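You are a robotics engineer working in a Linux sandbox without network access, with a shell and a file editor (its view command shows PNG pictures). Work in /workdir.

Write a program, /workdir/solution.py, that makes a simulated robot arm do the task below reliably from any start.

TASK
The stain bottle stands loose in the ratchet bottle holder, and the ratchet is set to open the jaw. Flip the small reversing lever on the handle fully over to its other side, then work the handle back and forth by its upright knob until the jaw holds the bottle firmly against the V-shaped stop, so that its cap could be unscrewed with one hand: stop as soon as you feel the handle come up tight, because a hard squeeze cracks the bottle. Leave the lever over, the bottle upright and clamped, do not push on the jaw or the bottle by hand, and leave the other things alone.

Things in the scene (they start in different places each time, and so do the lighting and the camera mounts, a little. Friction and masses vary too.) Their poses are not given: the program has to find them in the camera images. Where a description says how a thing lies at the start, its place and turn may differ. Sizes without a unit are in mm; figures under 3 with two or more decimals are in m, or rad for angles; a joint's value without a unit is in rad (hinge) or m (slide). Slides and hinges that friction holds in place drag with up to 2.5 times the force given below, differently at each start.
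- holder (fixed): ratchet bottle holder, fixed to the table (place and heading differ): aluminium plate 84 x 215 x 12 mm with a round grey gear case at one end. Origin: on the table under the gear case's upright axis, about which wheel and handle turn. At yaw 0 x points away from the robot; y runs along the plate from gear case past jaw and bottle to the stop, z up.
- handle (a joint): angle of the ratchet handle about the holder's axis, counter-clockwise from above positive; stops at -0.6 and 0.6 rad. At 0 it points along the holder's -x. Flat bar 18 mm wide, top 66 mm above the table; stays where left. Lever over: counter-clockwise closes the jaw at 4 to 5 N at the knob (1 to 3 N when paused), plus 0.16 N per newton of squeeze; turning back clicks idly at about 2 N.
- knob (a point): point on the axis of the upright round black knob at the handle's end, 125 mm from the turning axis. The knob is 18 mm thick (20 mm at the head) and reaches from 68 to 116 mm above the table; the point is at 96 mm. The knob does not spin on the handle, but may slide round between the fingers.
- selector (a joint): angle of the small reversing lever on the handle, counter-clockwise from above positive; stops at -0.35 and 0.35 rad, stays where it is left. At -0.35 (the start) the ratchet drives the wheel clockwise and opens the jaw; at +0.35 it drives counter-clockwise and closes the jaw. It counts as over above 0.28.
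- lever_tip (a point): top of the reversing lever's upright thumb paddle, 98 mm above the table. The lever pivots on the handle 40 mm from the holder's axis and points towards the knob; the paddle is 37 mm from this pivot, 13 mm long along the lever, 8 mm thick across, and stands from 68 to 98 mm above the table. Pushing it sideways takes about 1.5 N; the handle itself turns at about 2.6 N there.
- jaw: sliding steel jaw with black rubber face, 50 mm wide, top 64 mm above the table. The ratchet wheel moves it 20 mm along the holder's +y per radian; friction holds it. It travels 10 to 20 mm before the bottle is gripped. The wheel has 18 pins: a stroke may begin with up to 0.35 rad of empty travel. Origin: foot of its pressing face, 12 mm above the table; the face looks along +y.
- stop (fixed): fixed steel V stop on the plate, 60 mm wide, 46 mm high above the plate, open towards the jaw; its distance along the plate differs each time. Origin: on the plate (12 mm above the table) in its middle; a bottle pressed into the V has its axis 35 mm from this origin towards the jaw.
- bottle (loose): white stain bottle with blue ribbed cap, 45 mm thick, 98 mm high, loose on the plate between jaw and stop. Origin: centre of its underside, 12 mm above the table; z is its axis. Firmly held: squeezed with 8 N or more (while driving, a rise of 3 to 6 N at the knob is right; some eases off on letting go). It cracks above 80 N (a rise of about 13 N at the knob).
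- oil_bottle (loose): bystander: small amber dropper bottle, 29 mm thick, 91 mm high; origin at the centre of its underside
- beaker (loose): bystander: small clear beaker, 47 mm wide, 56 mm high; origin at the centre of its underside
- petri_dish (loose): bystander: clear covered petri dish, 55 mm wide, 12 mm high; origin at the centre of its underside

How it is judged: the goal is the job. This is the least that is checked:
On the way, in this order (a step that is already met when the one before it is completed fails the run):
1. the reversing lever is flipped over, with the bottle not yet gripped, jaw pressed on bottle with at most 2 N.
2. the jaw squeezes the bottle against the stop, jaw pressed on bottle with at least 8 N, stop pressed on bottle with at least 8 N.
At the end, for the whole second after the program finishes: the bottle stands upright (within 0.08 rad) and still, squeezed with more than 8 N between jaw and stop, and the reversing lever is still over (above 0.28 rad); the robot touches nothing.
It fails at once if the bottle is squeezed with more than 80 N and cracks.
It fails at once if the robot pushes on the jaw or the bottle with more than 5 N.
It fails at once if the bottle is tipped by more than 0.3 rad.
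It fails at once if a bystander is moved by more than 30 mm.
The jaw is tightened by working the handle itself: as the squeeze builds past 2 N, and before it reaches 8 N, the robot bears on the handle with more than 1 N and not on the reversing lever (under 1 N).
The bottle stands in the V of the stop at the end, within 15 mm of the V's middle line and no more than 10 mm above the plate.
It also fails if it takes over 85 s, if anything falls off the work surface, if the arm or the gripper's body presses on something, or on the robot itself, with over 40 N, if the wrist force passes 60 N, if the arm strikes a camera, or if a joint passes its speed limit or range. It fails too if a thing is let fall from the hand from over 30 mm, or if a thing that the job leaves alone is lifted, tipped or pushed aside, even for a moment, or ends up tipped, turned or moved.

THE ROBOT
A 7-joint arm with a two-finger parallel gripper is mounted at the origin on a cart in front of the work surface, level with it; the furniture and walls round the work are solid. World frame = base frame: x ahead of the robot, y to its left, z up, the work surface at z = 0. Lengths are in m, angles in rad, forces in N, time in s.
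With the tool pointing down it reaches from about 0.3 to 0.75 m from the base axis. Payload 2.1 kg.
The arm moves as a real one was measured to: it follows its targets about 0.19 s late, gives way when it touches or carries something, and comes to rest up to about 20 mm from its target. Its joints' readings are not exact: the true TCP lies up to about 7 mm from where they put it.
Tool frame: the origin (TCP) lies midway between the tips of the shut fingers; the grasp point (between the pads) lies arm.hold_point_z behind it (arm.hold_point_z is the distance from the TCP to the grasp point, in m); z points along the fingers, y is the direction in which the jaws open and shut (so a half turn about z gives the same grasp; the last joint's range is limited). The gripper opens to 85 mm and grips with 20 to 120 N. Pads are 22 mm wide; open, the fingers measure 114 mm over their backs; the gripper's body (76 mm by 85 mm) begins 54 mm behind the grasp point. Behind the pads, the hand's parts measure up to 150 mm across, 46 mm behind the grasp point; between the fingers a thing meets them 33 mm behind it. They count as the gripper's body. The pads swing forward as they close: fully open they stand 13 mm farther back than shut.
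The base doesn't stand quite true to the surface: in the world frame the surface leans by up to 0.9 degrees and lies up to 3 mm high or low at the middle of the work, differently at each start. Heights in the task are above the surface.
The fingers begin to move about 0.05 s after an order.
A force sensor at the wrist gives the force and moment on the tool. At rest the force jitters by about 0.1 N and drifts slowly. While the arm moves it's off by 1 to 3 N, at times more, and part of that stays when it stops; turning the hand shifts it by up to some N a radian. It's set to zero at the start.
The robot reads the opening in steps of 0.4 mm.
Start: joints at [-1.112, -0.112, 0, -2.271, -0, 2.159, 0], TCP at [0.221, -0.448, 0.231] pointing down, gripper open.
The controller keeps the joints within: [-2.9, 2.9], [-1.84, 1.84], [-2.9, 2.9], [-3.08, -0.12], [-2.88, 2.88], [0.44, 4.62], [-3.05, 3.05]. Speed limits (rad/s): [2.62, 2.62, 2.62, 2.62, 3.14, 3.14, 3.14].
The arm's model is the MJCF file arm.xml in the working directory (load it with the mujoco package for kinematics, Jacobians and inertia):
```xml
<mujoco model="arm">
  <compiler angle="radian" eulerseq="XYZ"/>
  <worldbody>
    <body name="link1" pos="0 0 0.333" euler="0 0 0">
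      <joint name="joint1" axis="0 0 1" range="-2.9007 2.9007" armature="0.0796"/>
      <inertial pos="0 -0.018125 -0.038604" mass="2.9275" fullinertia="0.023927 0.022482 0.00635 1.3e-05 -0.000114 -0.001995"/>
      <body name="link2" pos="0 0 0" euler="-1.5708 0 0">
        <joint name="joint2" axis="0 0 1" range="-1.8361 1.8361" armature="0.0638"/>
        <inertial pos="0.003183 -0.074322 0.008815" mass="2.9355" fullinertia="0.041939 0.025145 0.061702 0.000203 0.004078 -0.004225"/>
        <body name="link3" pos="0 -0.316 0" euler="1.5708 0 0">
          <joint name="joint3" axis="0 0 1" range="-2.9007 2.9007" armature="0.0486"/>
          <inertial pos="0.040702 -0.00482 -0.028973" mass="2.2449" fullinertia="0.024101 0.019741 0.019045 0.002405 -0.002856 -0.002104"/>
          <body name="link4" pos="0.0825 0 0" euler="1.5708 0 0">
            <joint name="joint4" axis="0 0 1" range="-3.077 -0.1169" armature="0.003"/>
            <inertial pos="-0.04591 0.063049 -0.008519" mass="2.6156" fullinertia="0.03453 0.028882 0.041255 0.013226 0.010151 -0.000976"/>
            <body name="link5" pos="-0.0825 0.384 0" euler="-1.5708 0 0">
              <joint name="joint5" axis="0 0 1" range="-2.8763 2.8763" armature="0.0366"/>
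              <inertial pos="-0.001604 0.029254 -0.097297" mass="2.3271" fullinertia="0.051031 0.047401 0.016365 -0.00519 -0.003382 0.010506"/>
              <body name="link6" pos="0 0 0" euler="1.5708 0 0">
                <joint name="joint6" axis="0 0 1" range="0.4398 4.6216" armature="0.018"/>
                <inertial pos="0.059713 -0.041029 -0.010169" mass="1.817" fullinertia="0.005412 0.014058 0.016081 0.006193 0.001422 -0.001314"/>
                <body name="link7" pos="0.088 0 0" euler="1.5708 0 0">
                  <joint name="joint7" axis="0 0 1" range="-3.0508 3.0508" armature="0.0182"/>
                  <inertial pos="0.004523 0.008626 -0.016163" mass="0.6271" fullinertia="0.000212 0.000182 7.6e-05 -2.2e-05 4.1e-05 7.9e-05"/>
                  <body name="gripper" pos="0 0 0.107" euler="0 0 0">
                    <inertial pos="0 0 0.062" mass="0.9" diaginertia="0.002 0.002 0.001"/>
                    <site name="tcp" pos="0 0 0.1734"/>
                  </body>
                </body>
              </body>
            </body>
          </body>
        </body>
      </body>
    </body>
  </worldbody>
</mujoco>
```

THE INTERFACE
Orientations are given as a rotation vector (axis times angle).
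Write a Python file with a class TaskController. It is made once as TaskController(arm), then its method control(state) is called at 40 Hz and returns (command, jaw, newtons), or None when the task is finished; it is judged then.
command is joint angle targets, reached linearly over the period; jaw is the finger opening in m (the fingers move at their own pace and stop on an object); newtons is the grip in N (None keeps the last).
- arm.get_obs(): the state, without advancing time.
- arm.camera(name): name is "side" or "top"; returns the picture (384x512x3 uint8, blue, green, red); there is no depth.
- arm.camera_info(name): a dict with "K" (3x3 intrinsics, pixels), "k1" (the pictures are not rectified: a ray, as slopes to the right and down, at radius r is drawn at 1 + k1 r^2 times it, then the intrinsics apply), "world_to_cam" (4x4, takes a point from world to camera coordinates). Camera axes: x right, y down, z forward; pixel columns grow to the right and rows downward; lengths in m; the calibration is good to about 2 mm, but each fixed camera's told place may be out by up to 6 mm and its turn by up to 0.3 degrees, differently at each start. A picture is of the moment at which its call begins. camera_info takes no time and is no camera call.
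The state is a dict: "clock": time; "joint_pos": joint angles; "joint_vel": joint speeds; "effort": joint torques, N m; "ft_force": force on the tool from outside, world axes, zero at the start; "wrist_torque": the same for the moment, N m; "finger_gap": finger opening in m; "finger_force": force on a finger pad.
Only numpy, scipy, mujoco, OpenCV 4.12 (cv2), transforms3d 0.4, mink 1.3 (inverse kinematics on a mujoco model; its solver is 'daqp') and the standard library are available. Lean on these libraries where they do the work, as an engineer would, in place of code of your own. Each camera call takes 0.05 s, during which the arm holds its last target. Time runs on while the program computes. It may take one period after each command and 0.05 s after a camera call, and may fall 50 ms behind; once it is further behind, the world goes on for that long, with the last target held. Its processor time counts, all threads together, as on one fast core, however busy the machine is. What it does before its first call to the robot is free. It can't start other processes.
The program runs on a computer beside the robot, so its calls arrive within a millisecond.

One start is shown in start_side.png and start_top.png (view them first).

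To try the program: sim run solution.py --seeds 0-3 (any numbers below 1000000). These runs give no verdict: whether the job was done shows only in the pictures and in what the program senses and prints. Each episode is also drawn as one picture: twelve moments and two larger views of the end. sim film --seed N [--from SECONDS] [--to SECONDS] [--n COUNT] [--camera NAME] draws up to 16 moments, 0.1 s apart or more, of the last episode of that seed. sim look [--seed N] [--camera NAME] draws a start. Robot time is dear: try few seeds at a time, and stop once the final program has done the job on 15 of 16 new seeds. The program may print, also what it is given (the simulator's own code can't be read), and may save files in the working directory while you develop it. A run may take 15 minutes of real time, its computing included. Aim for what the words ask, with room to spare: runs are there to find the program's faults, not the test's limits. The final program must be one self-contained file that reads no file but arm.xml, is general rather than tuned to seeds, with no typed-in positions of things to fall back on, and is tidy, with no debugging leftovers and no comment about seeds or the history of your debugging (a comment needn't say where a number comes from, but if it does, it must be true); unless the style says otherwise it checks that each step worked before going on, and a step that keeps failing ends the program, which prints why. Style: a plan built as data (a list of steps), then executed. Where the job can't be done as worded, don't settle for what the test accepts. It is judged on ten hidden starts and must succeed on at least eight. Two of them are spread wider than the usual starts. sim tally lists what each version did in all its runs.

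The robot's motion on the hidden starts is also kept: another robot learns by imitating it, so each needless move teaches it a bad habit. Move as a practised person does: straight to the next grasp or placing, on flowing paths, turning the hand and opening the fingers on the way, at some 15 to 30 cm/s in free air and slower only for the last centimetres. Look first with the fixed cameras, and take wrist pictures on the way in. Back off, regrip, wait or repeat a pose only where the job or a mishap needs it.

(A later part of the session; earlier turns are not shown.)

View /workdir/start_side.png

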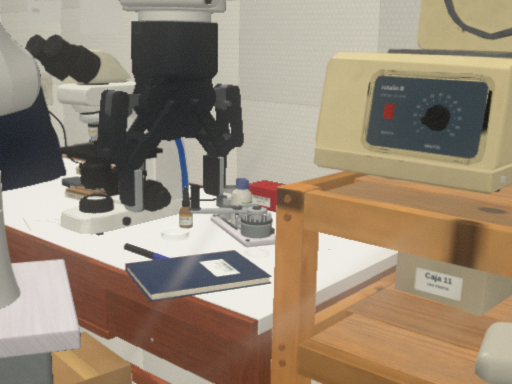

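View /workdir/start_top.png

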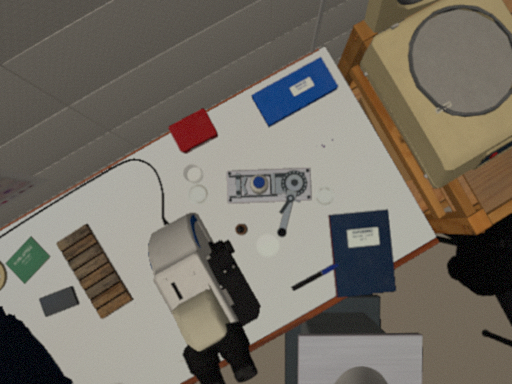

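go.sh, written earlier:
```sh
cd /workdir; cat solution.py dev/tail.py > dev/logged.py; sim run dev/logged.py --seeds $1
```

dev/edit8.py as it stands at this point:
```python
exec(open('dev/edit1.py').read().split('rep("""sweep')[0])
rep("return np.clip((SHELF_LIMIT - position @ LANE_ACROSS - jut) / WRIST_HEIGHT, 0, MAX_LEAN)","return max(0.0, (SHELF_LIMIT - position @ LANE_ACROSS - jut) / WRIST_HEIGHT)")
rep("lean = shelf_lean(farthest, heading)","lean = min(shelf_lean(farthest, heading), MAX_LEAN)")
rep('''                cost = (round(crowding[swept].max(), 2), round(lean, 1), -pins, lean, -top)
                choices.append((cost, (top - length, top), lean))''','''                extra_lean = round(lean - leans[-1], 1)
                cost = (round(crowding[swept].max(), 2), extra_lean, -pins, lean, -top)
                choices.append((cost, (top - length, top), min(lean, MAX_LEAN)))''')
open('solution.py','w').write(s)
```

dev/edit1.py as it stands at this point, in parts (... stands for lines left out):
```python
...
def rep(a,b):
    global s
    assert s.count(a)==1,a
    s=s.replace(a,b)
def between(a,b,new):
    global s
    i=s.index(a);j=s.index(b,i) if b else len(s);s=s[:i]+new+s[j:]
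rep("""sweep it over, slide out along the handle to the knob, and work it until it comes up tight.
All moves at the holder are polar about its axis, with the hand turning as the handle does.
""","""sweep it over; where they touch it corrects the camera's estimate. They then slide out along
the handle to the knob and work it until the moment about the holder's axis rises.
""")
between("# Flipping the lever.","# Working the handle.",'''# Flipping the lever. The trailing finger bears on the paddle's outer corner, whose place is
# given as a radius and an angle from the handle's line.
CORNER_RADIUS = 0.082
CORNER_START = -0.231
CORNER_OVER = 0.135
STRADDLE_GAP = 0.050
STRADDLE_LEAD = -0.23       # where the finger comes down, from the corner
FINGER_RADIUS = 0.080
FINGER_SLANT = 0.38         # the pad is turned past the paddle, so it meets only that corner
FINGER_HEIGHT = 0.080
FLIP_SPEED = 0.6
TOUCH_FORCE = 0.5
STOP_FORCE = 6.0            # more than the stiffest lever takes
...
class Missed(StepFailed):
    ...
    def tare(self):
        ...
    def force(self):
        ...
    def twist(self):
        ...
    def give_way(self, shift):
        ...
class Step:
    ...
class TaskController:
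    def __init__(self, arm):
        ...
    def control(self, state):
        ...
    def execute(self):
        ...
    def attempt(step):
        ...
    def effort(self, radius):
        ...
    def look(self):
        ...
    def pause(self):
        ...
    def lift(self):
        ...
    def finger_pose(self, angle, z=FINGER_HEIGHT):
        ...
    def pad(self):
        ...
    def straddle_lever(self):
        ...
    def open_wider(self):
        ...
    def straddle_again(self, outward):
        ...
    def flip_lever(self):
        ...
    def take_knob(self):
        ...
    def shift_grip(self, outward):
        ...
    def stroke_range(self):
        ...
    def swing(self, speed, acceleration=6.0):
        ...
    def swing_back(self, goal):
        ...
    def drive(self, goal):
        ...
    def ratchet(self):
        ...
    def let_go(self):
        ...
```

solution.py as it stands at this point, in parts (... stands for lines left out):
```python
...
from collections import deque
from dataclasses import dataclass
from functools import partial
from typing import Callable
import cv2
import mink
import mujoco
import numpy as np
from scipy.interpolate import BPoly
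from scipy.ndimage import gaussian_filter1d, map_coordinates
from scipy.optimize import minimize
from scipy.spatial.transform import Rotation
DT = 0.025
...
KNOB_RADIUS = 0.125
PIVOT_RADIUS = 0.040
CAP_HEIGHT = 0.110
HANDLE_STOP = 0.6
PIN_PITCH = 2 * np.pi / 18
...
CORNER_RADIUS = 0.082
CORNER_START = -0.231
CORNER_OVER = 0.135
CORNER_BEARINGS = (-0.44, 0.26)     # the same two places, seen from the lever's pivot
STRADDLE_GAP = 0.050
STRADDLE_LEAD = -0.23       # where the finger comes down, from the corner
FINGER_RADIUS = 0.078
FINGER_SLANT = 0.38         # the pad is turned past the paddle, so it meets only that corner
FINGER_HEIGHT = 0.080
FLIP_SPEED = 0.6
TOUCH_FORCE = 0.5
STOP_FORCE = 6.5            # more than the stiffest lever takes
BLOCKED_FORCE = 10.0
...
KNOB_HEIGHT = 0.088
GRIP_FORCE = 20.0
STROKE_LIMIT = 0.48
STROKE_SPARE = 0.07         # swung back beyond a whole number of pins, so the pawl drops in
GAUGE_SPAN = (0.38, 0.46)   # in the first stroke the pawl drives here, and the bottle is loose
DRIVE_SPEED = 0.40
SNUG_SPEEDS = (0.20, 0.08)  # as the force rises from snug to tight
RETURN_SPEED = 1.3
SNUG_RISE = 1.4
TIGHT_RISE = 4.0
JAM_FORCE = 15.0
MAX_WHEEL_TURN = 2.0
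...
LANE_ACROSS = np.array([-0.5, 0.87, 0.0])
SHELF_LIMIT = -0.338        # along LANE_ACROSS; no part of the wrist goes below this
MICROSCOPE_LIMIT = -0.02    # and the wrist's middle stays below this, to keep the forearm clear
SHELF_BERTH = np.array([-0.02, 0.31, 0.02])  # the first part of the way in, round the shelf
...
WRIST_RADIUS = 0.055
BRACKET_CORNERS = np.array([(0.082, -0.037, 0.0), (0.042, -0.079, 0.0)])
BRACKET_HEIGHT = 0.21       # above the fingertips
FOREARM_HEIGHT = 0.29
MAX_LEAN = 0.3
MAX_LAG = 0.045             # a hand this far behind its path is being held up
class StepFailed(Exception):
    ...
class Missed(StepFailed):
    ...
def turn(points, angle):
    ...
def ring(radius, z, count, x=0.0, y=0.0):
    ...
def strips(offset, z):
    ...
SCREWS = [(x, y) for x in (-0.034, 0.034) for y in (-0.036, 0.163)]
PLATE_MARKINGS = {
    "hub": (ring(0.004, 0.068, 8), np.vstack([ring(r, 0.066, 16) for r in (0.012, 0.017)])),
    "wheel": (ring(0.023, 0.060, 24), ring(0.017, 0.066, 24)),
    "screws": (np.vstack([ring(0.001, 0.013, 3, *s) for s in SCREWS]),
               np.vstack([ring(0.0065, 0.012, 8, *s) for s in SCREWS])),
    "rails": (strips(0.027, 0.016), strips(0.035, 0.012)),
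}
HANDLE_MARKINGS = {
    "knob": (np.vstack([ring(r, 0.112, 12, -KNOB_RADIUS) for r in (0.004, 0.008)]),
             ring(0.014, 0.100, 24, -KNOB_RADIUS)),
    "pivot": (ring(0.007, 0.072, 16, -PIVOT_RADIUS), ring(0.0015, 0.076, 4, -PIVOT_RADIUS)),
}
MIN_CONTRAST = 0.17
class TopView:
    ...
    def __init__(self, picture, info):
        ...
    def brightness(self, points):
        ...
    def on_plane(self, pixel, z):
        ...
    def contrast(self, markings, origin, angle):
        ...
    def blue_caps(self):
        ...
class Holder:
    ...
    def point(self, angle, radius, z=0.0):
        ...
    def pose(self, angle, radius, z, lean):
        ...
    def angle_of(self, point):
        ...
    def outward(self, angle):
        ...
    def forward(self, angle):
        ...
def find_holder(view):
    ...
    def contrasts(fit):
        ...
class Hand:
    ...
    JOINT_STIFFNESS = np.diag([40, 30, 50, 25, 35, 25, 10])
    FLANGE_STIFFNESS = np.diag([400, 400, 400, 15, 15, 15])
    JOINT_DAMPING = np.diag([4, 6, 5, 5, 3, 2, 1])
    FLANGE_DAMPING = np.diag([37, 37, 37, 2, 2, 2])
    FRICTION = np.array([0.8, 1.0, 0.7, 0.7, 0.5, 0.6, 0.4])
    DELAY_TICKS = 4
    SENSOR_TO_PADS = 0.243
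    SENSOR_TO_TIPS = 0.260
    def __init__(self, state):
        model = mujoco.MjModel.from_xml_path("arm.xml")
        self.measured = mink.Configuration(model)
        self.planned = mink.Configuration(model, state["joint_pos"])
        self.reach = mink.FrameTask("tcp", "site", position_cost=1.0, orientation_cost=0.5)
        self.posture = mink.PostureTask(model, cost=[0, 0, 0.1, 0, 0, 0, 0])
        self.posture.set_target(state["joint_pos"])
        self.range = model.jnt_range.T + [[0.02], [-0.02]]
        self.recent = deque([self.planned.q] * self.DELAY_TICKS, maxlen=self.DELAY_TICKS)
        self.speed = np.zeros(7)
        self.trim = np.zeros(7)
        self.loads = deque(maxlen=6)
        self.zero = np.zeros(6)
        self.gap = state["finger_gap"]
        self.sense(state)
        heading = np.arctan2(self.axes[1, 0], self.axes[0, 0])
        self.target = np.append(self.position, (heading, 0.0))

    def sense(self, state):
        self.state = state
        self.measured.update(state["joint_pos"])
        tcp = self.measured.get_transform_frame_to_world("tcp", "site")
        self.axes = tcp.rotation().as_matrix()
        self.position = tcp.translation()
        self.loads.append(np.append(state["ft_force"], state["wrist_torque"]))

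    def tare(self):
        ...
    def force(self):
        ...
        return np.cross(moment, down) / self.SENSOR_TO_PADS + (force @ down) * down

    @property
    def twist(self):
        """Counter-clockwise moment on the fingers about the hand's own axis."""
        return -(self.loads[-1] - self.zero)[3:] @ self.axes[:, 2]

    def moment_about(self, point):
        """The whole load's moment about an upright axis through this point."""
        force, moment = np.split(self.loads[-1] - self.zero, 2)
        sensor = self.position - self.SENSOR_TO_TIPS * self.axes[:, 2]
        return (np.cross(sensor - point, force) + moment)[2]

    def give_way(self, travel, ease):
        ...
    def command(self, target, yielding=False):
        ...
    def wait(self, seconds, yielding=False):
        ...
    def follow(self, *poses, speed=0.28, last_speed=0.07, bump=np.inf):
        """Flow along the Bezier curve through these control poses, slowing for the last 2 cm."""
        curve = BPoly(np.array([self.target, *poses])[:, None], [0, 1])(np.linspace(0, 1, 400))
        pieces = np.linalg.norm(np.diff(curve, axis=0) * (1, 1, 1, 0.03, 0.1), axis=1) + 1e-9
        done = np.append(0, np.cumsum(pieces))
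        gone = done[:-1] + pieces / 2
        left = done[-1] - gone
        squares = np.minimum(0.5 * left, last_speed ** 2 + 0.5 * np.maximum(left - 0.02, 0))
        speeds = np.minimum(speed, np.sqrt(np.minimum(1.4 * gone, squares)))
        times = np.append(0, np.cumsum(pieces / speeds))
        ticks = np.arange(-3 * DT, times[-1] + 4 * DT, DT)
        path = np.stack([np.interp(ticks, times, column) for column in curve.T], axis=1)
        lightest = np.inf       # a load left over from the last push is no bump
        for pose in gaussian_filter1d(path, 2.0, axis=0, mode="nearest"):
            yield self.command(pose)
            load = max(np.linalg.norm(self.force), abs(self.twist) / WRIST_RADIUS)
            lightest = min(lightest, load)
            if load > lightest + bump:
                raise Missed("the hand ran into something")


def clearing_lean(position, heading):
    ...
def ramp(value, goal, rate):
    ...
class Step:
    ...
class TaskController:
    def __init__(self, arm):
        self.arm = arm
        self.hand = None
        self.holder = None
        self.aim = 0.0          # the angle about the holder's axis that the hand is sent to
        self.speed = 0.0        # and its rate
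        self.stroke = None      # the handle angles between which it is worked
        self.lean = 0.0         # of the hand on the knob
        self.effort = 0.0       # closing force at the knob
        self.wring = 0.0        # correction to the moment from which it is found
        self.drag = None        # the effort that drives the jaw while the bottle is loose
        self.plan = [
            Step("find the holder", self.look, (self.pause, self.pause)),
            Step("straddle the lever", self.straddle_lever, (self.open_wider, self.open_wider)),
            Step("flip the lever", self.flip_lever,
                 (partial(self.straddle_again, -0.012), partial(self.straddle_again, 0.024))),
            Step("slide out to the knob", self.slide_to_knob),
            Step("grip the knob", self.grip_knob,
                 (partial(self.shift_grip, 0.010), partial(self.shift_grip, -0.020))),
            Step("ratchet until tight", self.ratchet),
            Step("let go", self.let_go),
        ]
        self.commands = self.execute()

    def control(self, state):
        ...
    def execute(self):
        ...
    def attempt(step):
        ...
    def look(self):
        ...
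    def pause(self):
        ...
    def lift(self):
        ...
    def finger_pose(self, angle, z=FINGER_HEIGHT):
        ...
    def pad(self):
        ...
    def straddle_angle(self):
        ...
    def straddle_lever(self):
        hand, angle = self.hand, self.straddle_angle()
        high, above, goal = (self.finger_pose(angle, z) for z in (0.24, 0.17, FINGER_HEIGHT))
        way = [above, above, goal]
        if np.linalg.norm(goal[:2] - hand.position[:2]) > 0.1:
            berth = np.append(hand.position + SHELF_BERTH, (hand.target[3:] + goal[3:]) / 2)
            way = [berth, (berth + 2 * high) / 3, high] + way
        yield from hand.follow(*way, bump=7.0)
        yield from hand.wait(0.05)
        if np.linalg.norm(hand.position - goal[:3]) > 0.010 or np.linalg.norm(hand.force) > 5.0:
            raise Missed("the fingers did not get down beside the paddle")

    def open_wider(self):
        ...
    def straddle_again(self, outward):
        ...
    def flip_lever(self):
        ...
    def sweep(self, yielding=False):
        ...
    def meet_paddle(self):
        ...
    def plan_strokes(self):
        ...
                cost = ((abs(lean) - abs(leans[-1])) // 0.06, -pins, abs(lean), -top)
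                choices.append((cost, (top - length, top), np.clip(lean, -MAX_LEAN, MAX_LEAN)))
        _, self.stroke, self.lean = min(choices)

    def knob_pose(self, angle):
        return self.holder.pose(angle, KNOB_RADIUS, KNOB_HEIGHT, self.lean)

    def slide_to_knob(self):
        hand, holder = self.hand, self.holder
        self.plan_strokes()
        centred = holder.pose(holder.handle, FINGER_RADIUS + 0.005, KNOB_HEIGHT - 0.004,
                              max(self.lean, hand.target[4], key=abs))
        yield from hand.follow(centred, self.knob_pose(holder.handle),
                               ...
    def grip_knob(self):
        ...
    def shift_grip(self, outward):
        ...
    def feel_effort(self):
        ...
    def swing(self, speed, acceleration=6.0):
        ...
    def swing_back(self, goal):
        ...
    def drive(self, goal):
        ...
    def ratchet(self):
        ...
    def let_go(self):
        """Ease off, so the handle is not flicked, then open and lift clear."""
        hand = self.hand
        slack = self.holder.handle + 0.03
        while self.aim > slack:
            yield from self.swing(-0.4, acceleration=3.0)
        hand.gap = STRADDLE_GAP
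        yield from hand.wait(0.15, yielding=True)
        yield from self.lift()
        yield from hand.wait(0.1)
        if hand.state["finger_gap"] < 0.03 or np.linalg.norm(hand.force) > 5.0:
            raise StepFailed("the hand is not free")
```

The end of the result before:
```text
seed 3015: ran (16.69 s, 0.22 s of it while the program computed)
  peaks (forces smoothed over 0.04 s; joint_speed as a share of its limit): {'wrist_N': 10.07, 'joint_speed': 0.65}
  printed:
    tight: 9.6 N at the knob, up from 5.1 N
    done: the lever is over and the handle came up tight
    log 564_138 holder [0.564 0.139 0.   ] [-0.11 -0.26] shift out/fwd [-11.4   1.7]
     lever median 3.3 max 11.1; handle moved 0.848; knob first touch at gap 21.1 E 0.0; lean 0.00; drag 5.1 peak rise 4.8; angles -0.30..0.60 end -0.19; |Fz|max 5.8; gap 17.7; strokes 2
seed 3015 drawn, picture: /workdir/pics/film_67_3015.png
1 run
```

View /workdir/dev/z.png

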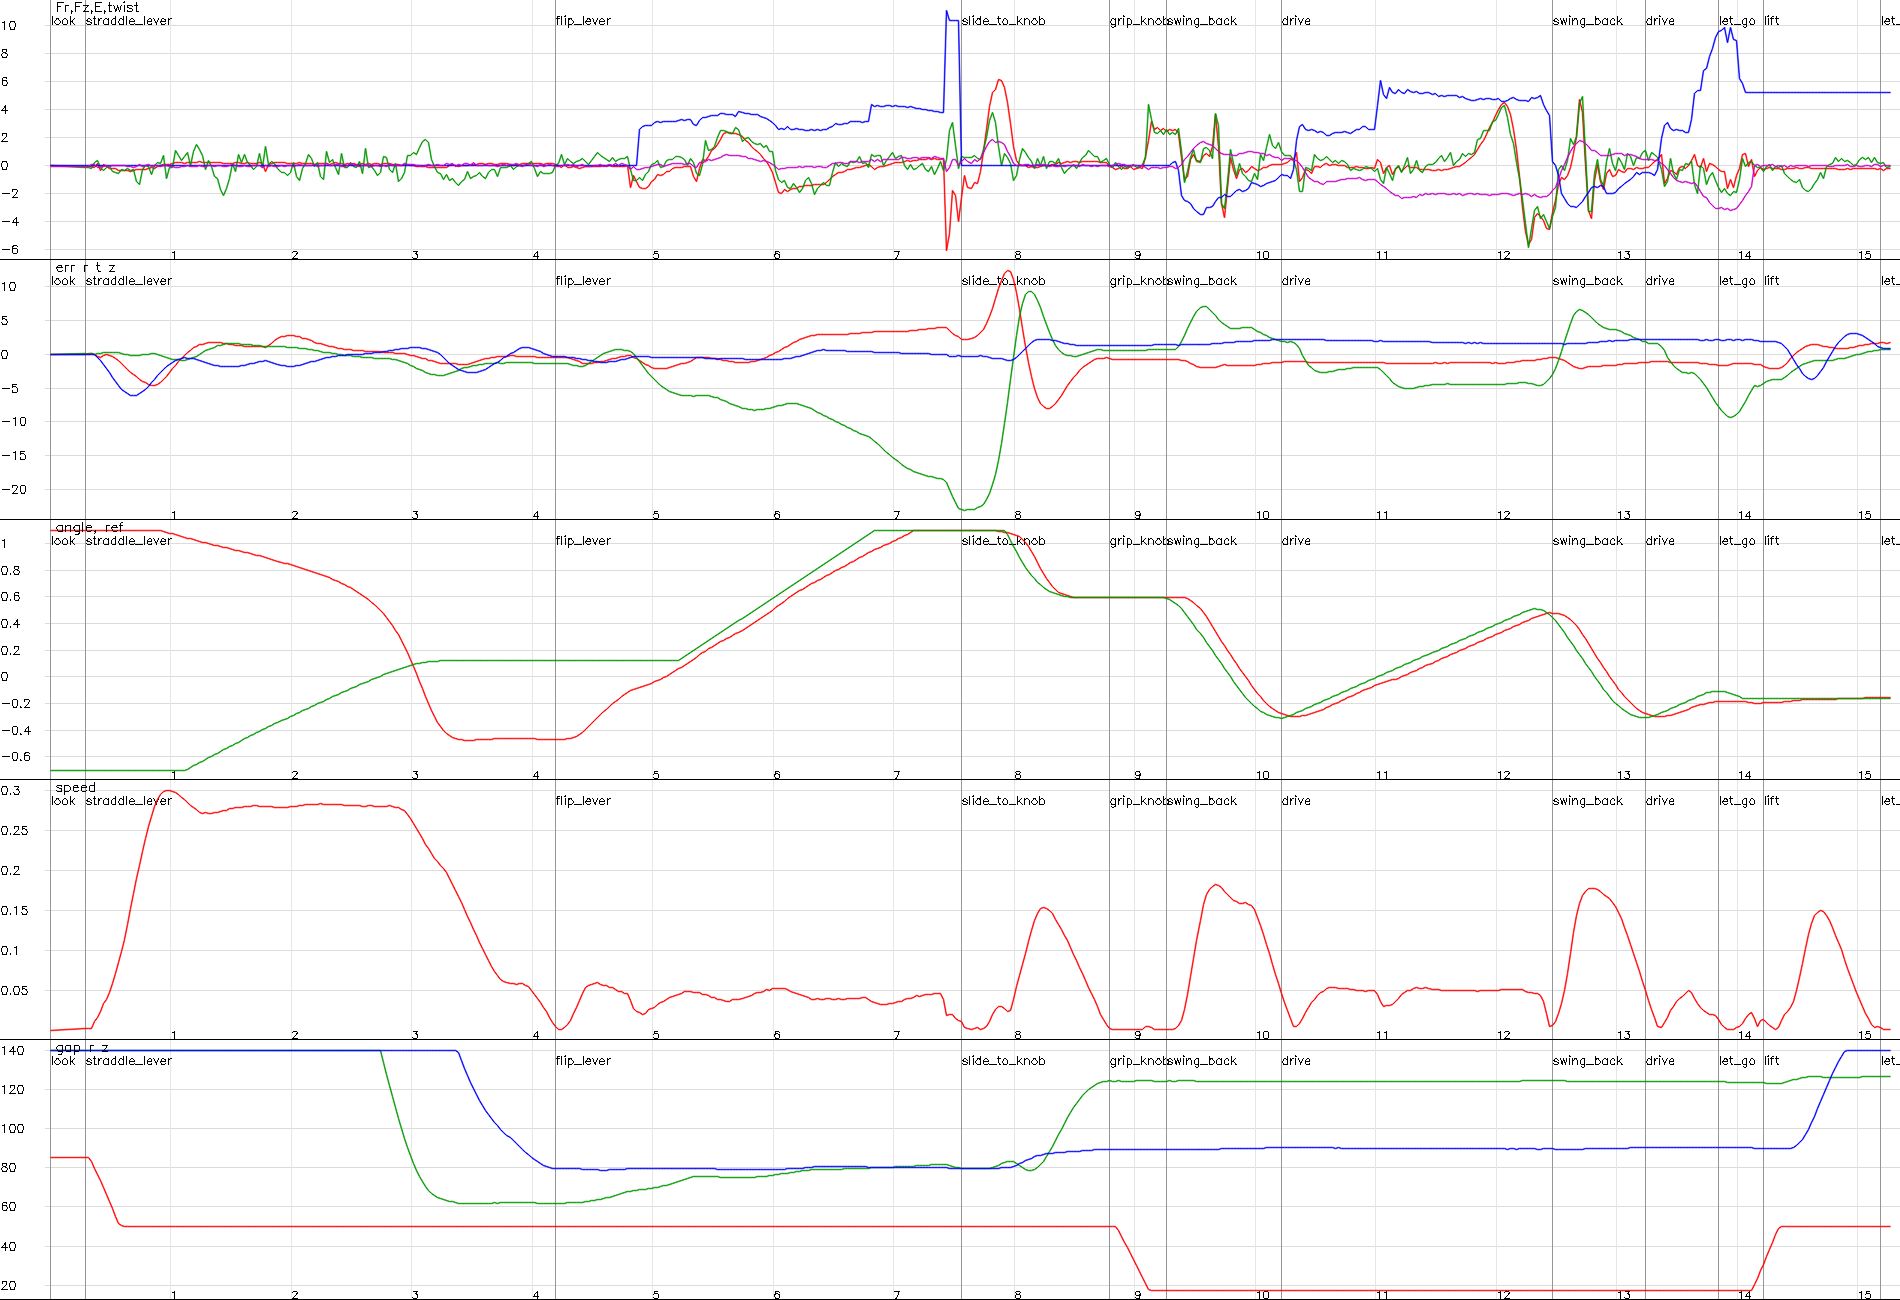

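```bash
cd /workdir; cat > dev/edit12.py <<'E'
exec(open('dev/edit1.py').read().split('rep("""sweep')[0])
between("        lightest = np.inf","                raise Missed(\"the hand ran",'''        lightest = self.load    # what is left of the last push is neither fought nor a bump
        for pose in gaussian_filter1d(path, 2.0, axis=0, mode="nearest"):
            yield self.command(pose, yielding=lightest > 2.0)
            lightest = min(lightest, self.load)
            if self.load > lightest + bump:
''')
rep("    def moment_about",'''    @property
    def load(self):
        """How hard anything bears on the hand, be it on the fingers or on the wrist."""
        return max(np.linalg.norm(self.force), abs(self.twist) / WRIST_RADIUS)

    def moment_about''')
s=s.replace("np.linalg.norm(hand.force) > 5.0","hand.load > 5.0").replace("self.loads","self.readings")
open('solution.py','w').write(s)
E
python dev/edit12.py; awk 'length>100{print FILENAME":"NR}' solution.py; sh dev/go.sh 3015; cd dev; python - <<'E'
import pickle,numpy as np
L=pickle.load(open('e564_138.pkl','rb'))[0];print([round(float(np.linalg.norm(l['f'])),1) for l in L if l['tag']=='slide_to_knob'][:28])
E
cd ..; for r in 4000-4003 4004-4007; do sim run solution.py --seeds $r | grep -v -e drawn -e printed; done
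```

```text
seed 3015: ran (16.72 s, 0.22 s of it while the program computed)
  peaks (forces smoothed over 0.04 s; joint_speed as a share of its limit): {'wrist_N': 8.68, 'joint_speed': 0.65}
  printed:
    tight: 9.6 N at the knob, up from 5.0 N
    done: the lever is over and the handle came up tight
    log 564_138 holder [0.564 0.139 0.   ] [-0.11 -0.26] shift out/fwd [-11.4   1.7]
     lever median 3.3 max 11.1; handle moved 0.848; knob first touch at gap 21.1 E 0.0; lean 0.00; drag 5.0 peak rise 5.0; angles -0.30..0.59 end -0.18; |Fz|max 5.4; gap 17.7; strokes 2
seed 3015 drawn, picture: /workdir/pics/film_68_3015.png
1 run
[8.0, 6.4, 7.2, 7.0, 6.9, 7.2, 6.9, 7.0, 6.5, 5.0, 4.1, 3.0, 2.1, 0.9, 1.2, 1.1, 1.0, 0.9, 0.6, 0.7, 1.3, 0.9, 0.6, 0.2, 0.3, 0.5, 0.1, 0.6]
seed 4000: ran (14.45 s, 0.23 s of it while the program computed)
  peaks (forces smoothed over 0.04 s; joint_speed as a share of its limit): {'wrist_N': 6.99, 'joint_speed': 0.53}
    tight: 10.8 N at the knob, up from 6.0 N
    done: the lever is over and the handle came up tight
seed 4001: ran (16.99 s, 0.22 s of it while the program computed)
  peaks (forces smoothed over 0.04 s; joint_speed as a share of its limit): {'wrist_N': 8.78, 'joint_speed': 0.56}
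    tight: 10.5 N at the knob, up from 5.9 N
    done: the lever is over and the handle came up tight
seed 4002: ran (15.5 s, 0.23 s of it while the program computed)
  peaks (forces smoothed over 0.04 s; joint_speed as a share of its limit): {'wrist_N': 7.87, 'joint_speed': 0.54}
    tight: 10.9 N at the knob, up from 6.1 N
    done: the lever is over and the handle came up tight
seed 4003: ran (14.83 s, 0.23 s of it while the program computed)
  peaks (forces smoothed over 0.04 s; joint_speed as a share of its limit): {'wrist_N': 7.99, 'joint_speed': 0.6}
    tight: 11.4 N at the knob, up from 6.7 N
    done: the lever is over and the handle came up tight
4 run
seed 4004: ran (15.03 s, 0.23 s of it while the program computed)
  peaks (forces smoothed over 0.04 s; joint_speed as a share of its limit): {'wrist_N': 7.49, 'joint_speed': 0.55}
    tight: 10.3 N at the knob, up from 6.0 N
    done: the lever is over and the handle came up tight
seed 4005: ran (16.15 s, 0.23 s of it while the program computed)
  peaks (forces smoothed over 0.04 s; joint_speed as a share of its limit): {'wrist_N': 9.82, 'joint_speed': 0.53}
    tight: 9.0 N at the knob, up from 4.5 N
    done: the lever is over and the handle came up tight
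seed 4006: ran (14.72 s, 0.22 s of it while the program computed)
  peaks (forces smoothed over 0.04 s; joint_speed as a share of its limit): {'wrist_N': 7.73, 'joint_speed': 0.54}
    tight: 11.7 N at the knob, up from 6.8 N
    done: the lever is over and the handle came up tight
seed 4007: ran (14.77 s, 0.22 s of it while the program computed)
  peaks (forces smoothed over 0.04 s; joint_speed as a share of its limit): {'wrist_N': 7.46, 'joint_speed': 0.53}
    tight: 9.7 N at the knob, up from 5.1 N
    done: the lever is over and the handle came up tight
4 run
```

```bash
cd /workdir; for r in 4008-4011 4012-4015; do sim run solution.py --seeds $r | grep -v -e drawn -e printed; done; python - <<'E'
import cv2,glob,numpy as np
T=[];S=[]
for s in range(4000,4016):
    im=cv2.imread(glob.glob(f'pics/film_*_{s}.png')[0])
    t=cv2.resize(im[790:990,215:445],None,fx=2.1,fy=2.1,interpolation=cv2.INTER_CUBIC);cv2.putText(t,str(s),(5,20),0,.7,(0,0,255),2);T.append(t)
    t=cv2.resize(im[830:980,810:1050],None,fx=2,fy=2,interpolation=cv2.INTER_CUBIC);cv2.putText(t,str(s),(5,20),0,.7,(0,0,255),2);S.append(t)
for n,X in(('z',T),('z2',S)):cv2.imwrite(f'dev/{n}.png',np.vstack([np.hstack(X[i:i+4]) for i in range(0,16,4)]))
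E
sim tally | tail -3; grep -n -i -e seed -e 'open(' -e debug solution.py
```

View /workdir/dev/z.png

View /workdir/dev/z2.png

```text
seed 4008: ran (14.85 s, 0.23 s of it while the program computed)
  peaks (forces smoothed over 0.04 s; joint_speed as a share of its limit): {'wrist_N': 8.03, 'joint_speed': 0.61}
    tight: 10.1 N at the knob, up from 5.8 N
    done: the lever is over and the handle came up tight
seed 4009: ran (16.02 s, 0.23 s of it while the program computed)
  peaks (forces smoothed over 0.04 s; joint_speed as a share of its limit): {'wrist_N': 9.02, 'joint_speed': 0.58}
    tight: 11.8 N at the knob, up from 6.6 N
    done: the lever is over and the handle came up tight
seed 4010: ran (15.7 s, 0.23 s of it while the program computed)
  peaks (forces smoothed over 0.04 s; joint_speed as a share of its limit): {'wrist_N': 9.13, 'joint_speed': 0.58}
    tight: 11.5 N at the knob, up from 6.8 N
    done: the lever is over and the handle came up tight
seed 4011: ran (13.63 s, 0.23 s of it while the program computed)
  peaks (forces smoothed over 0.04 s; joint_speed as a share of its limit): {'wrist_N': 8.55, 'joint_speed': 0.57}
    tight: 11.7 N at the knob, up from 6.7 N
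    done: the lever is over and the handle came up tight
4 run
seed 4012: ran (15.42 s, 0.23 s of it while the program computed)
  peaks (forces smoothed over 0.04 s; joint_speed as a share of its limit): {'wrist_N': 8.35, 'joint_speed': 0.54}
    tight: 9.9 N at the knob, up from 4.8 N
    done: the lever is over and the handle came up tight
seed 4013: ran (12.88 s, 0.23 s of it while the program computed)
  peaks (forces smoothed over 0.04 s; joint_speed as a share of its limit): {'wrist_N': 6.7, 'joint_speed': 0.55}
    tight: 9.2 N at the knob, up from 5.1 N
    done: the lever is over and the handle came up tight
seed 4014: ran (16.21 s, 0.23 s of it while the program computed)
  peaks (forces smoothed over 0.04 s; joint_speed as a share of its limit): {'wrist_N': 9.21, 'joint_speed': 0.56}
    tight: 9.1 N at the knob, up from 4.1 N
    done: the lever is over and the handle came up tight
seed 4015: ran (15.4 s, 0.23 s of it while the program computed)
  peaks (forces smoothed over 0.04 s; joint_speed as a share of its limit): {'wrist_N': 9.93, 'joint_speed': 0.57}
    tight: 11.4 N at the knob, up from 6.4 N
    done: the lever is over and the handle came up tight
4 run
version 19, dev/logged.py: 1 runs, on seeds 3015; peak wrist force 10 N, highest fall 0 mm, largest shift of a thing to be left alone 0 mm
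version 20, dev/logged.py: 1 runs, on seeds 3015; peak wrist force 9 N, highest fall 0 mm, largest shift of a thing to be left alone 0 mm
version 21, solution.py as it stands: 16 runs, on seeds 4000-4015; peak wrist force 10 N, highest fall 0 mm, largest shift of a thing to be left alone 0 mm
```

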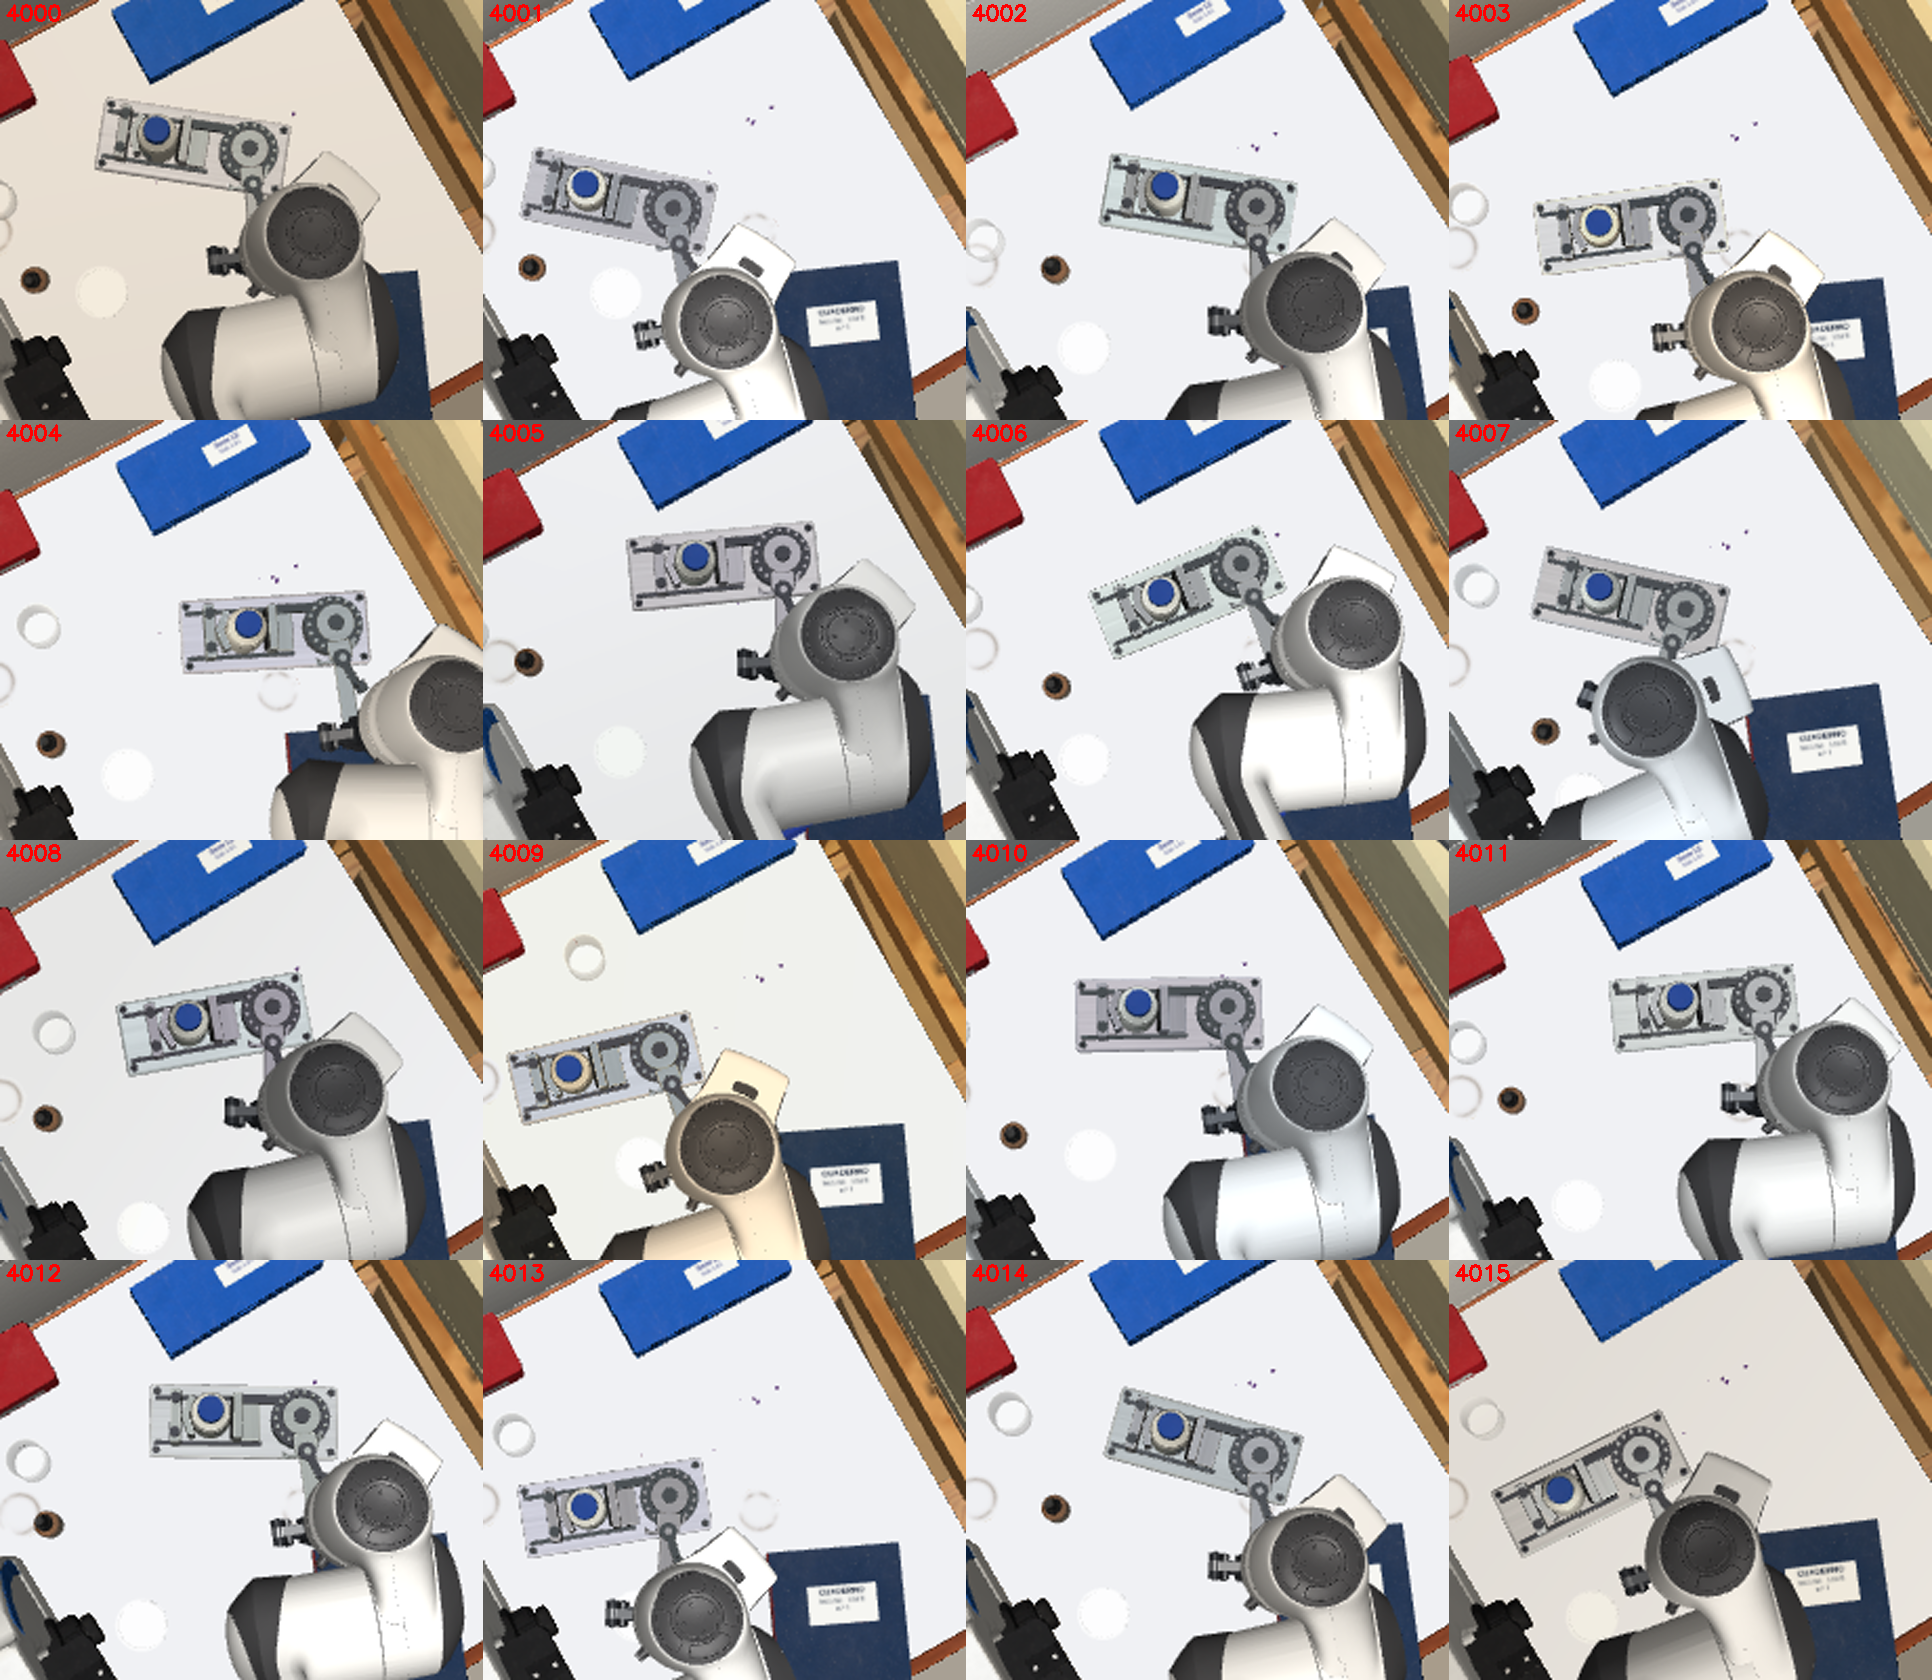

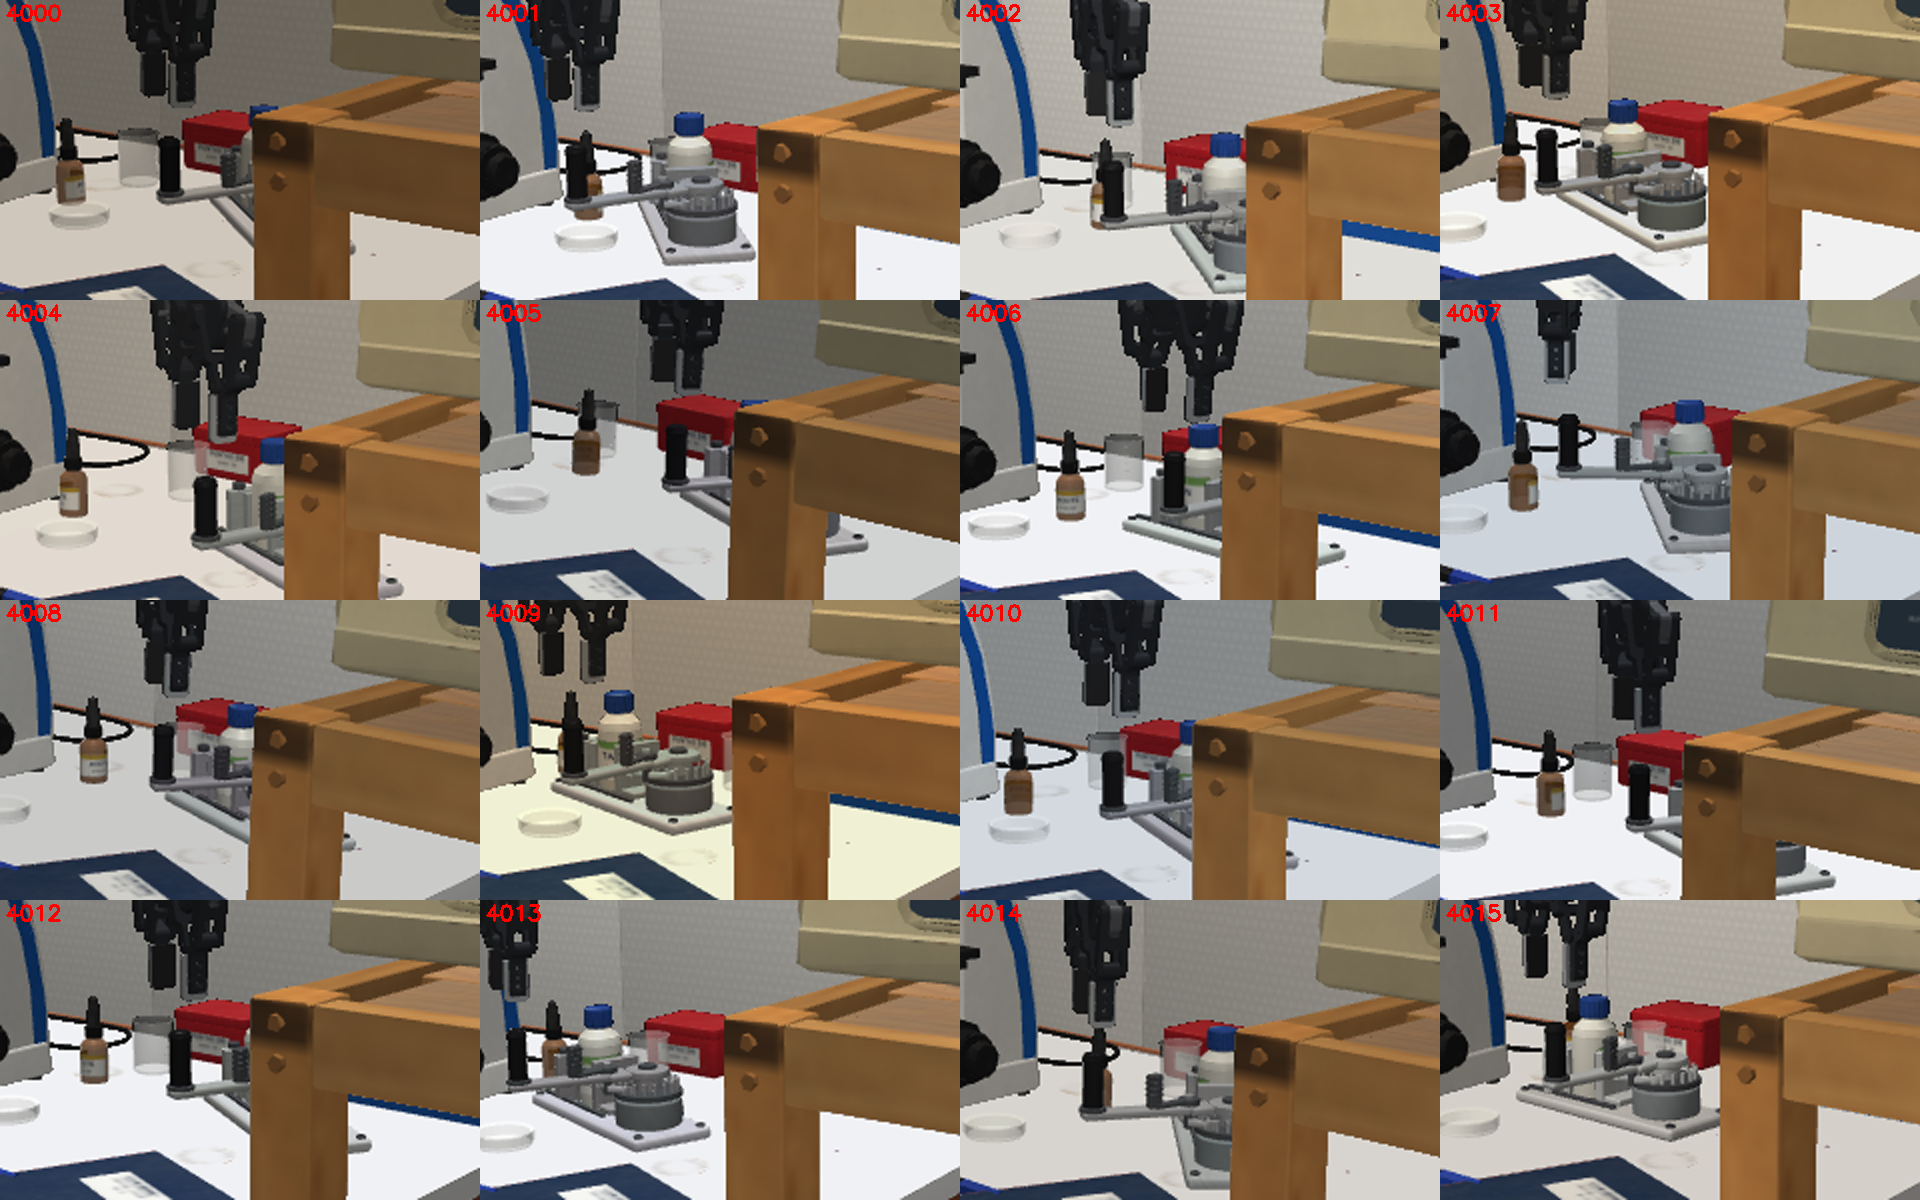

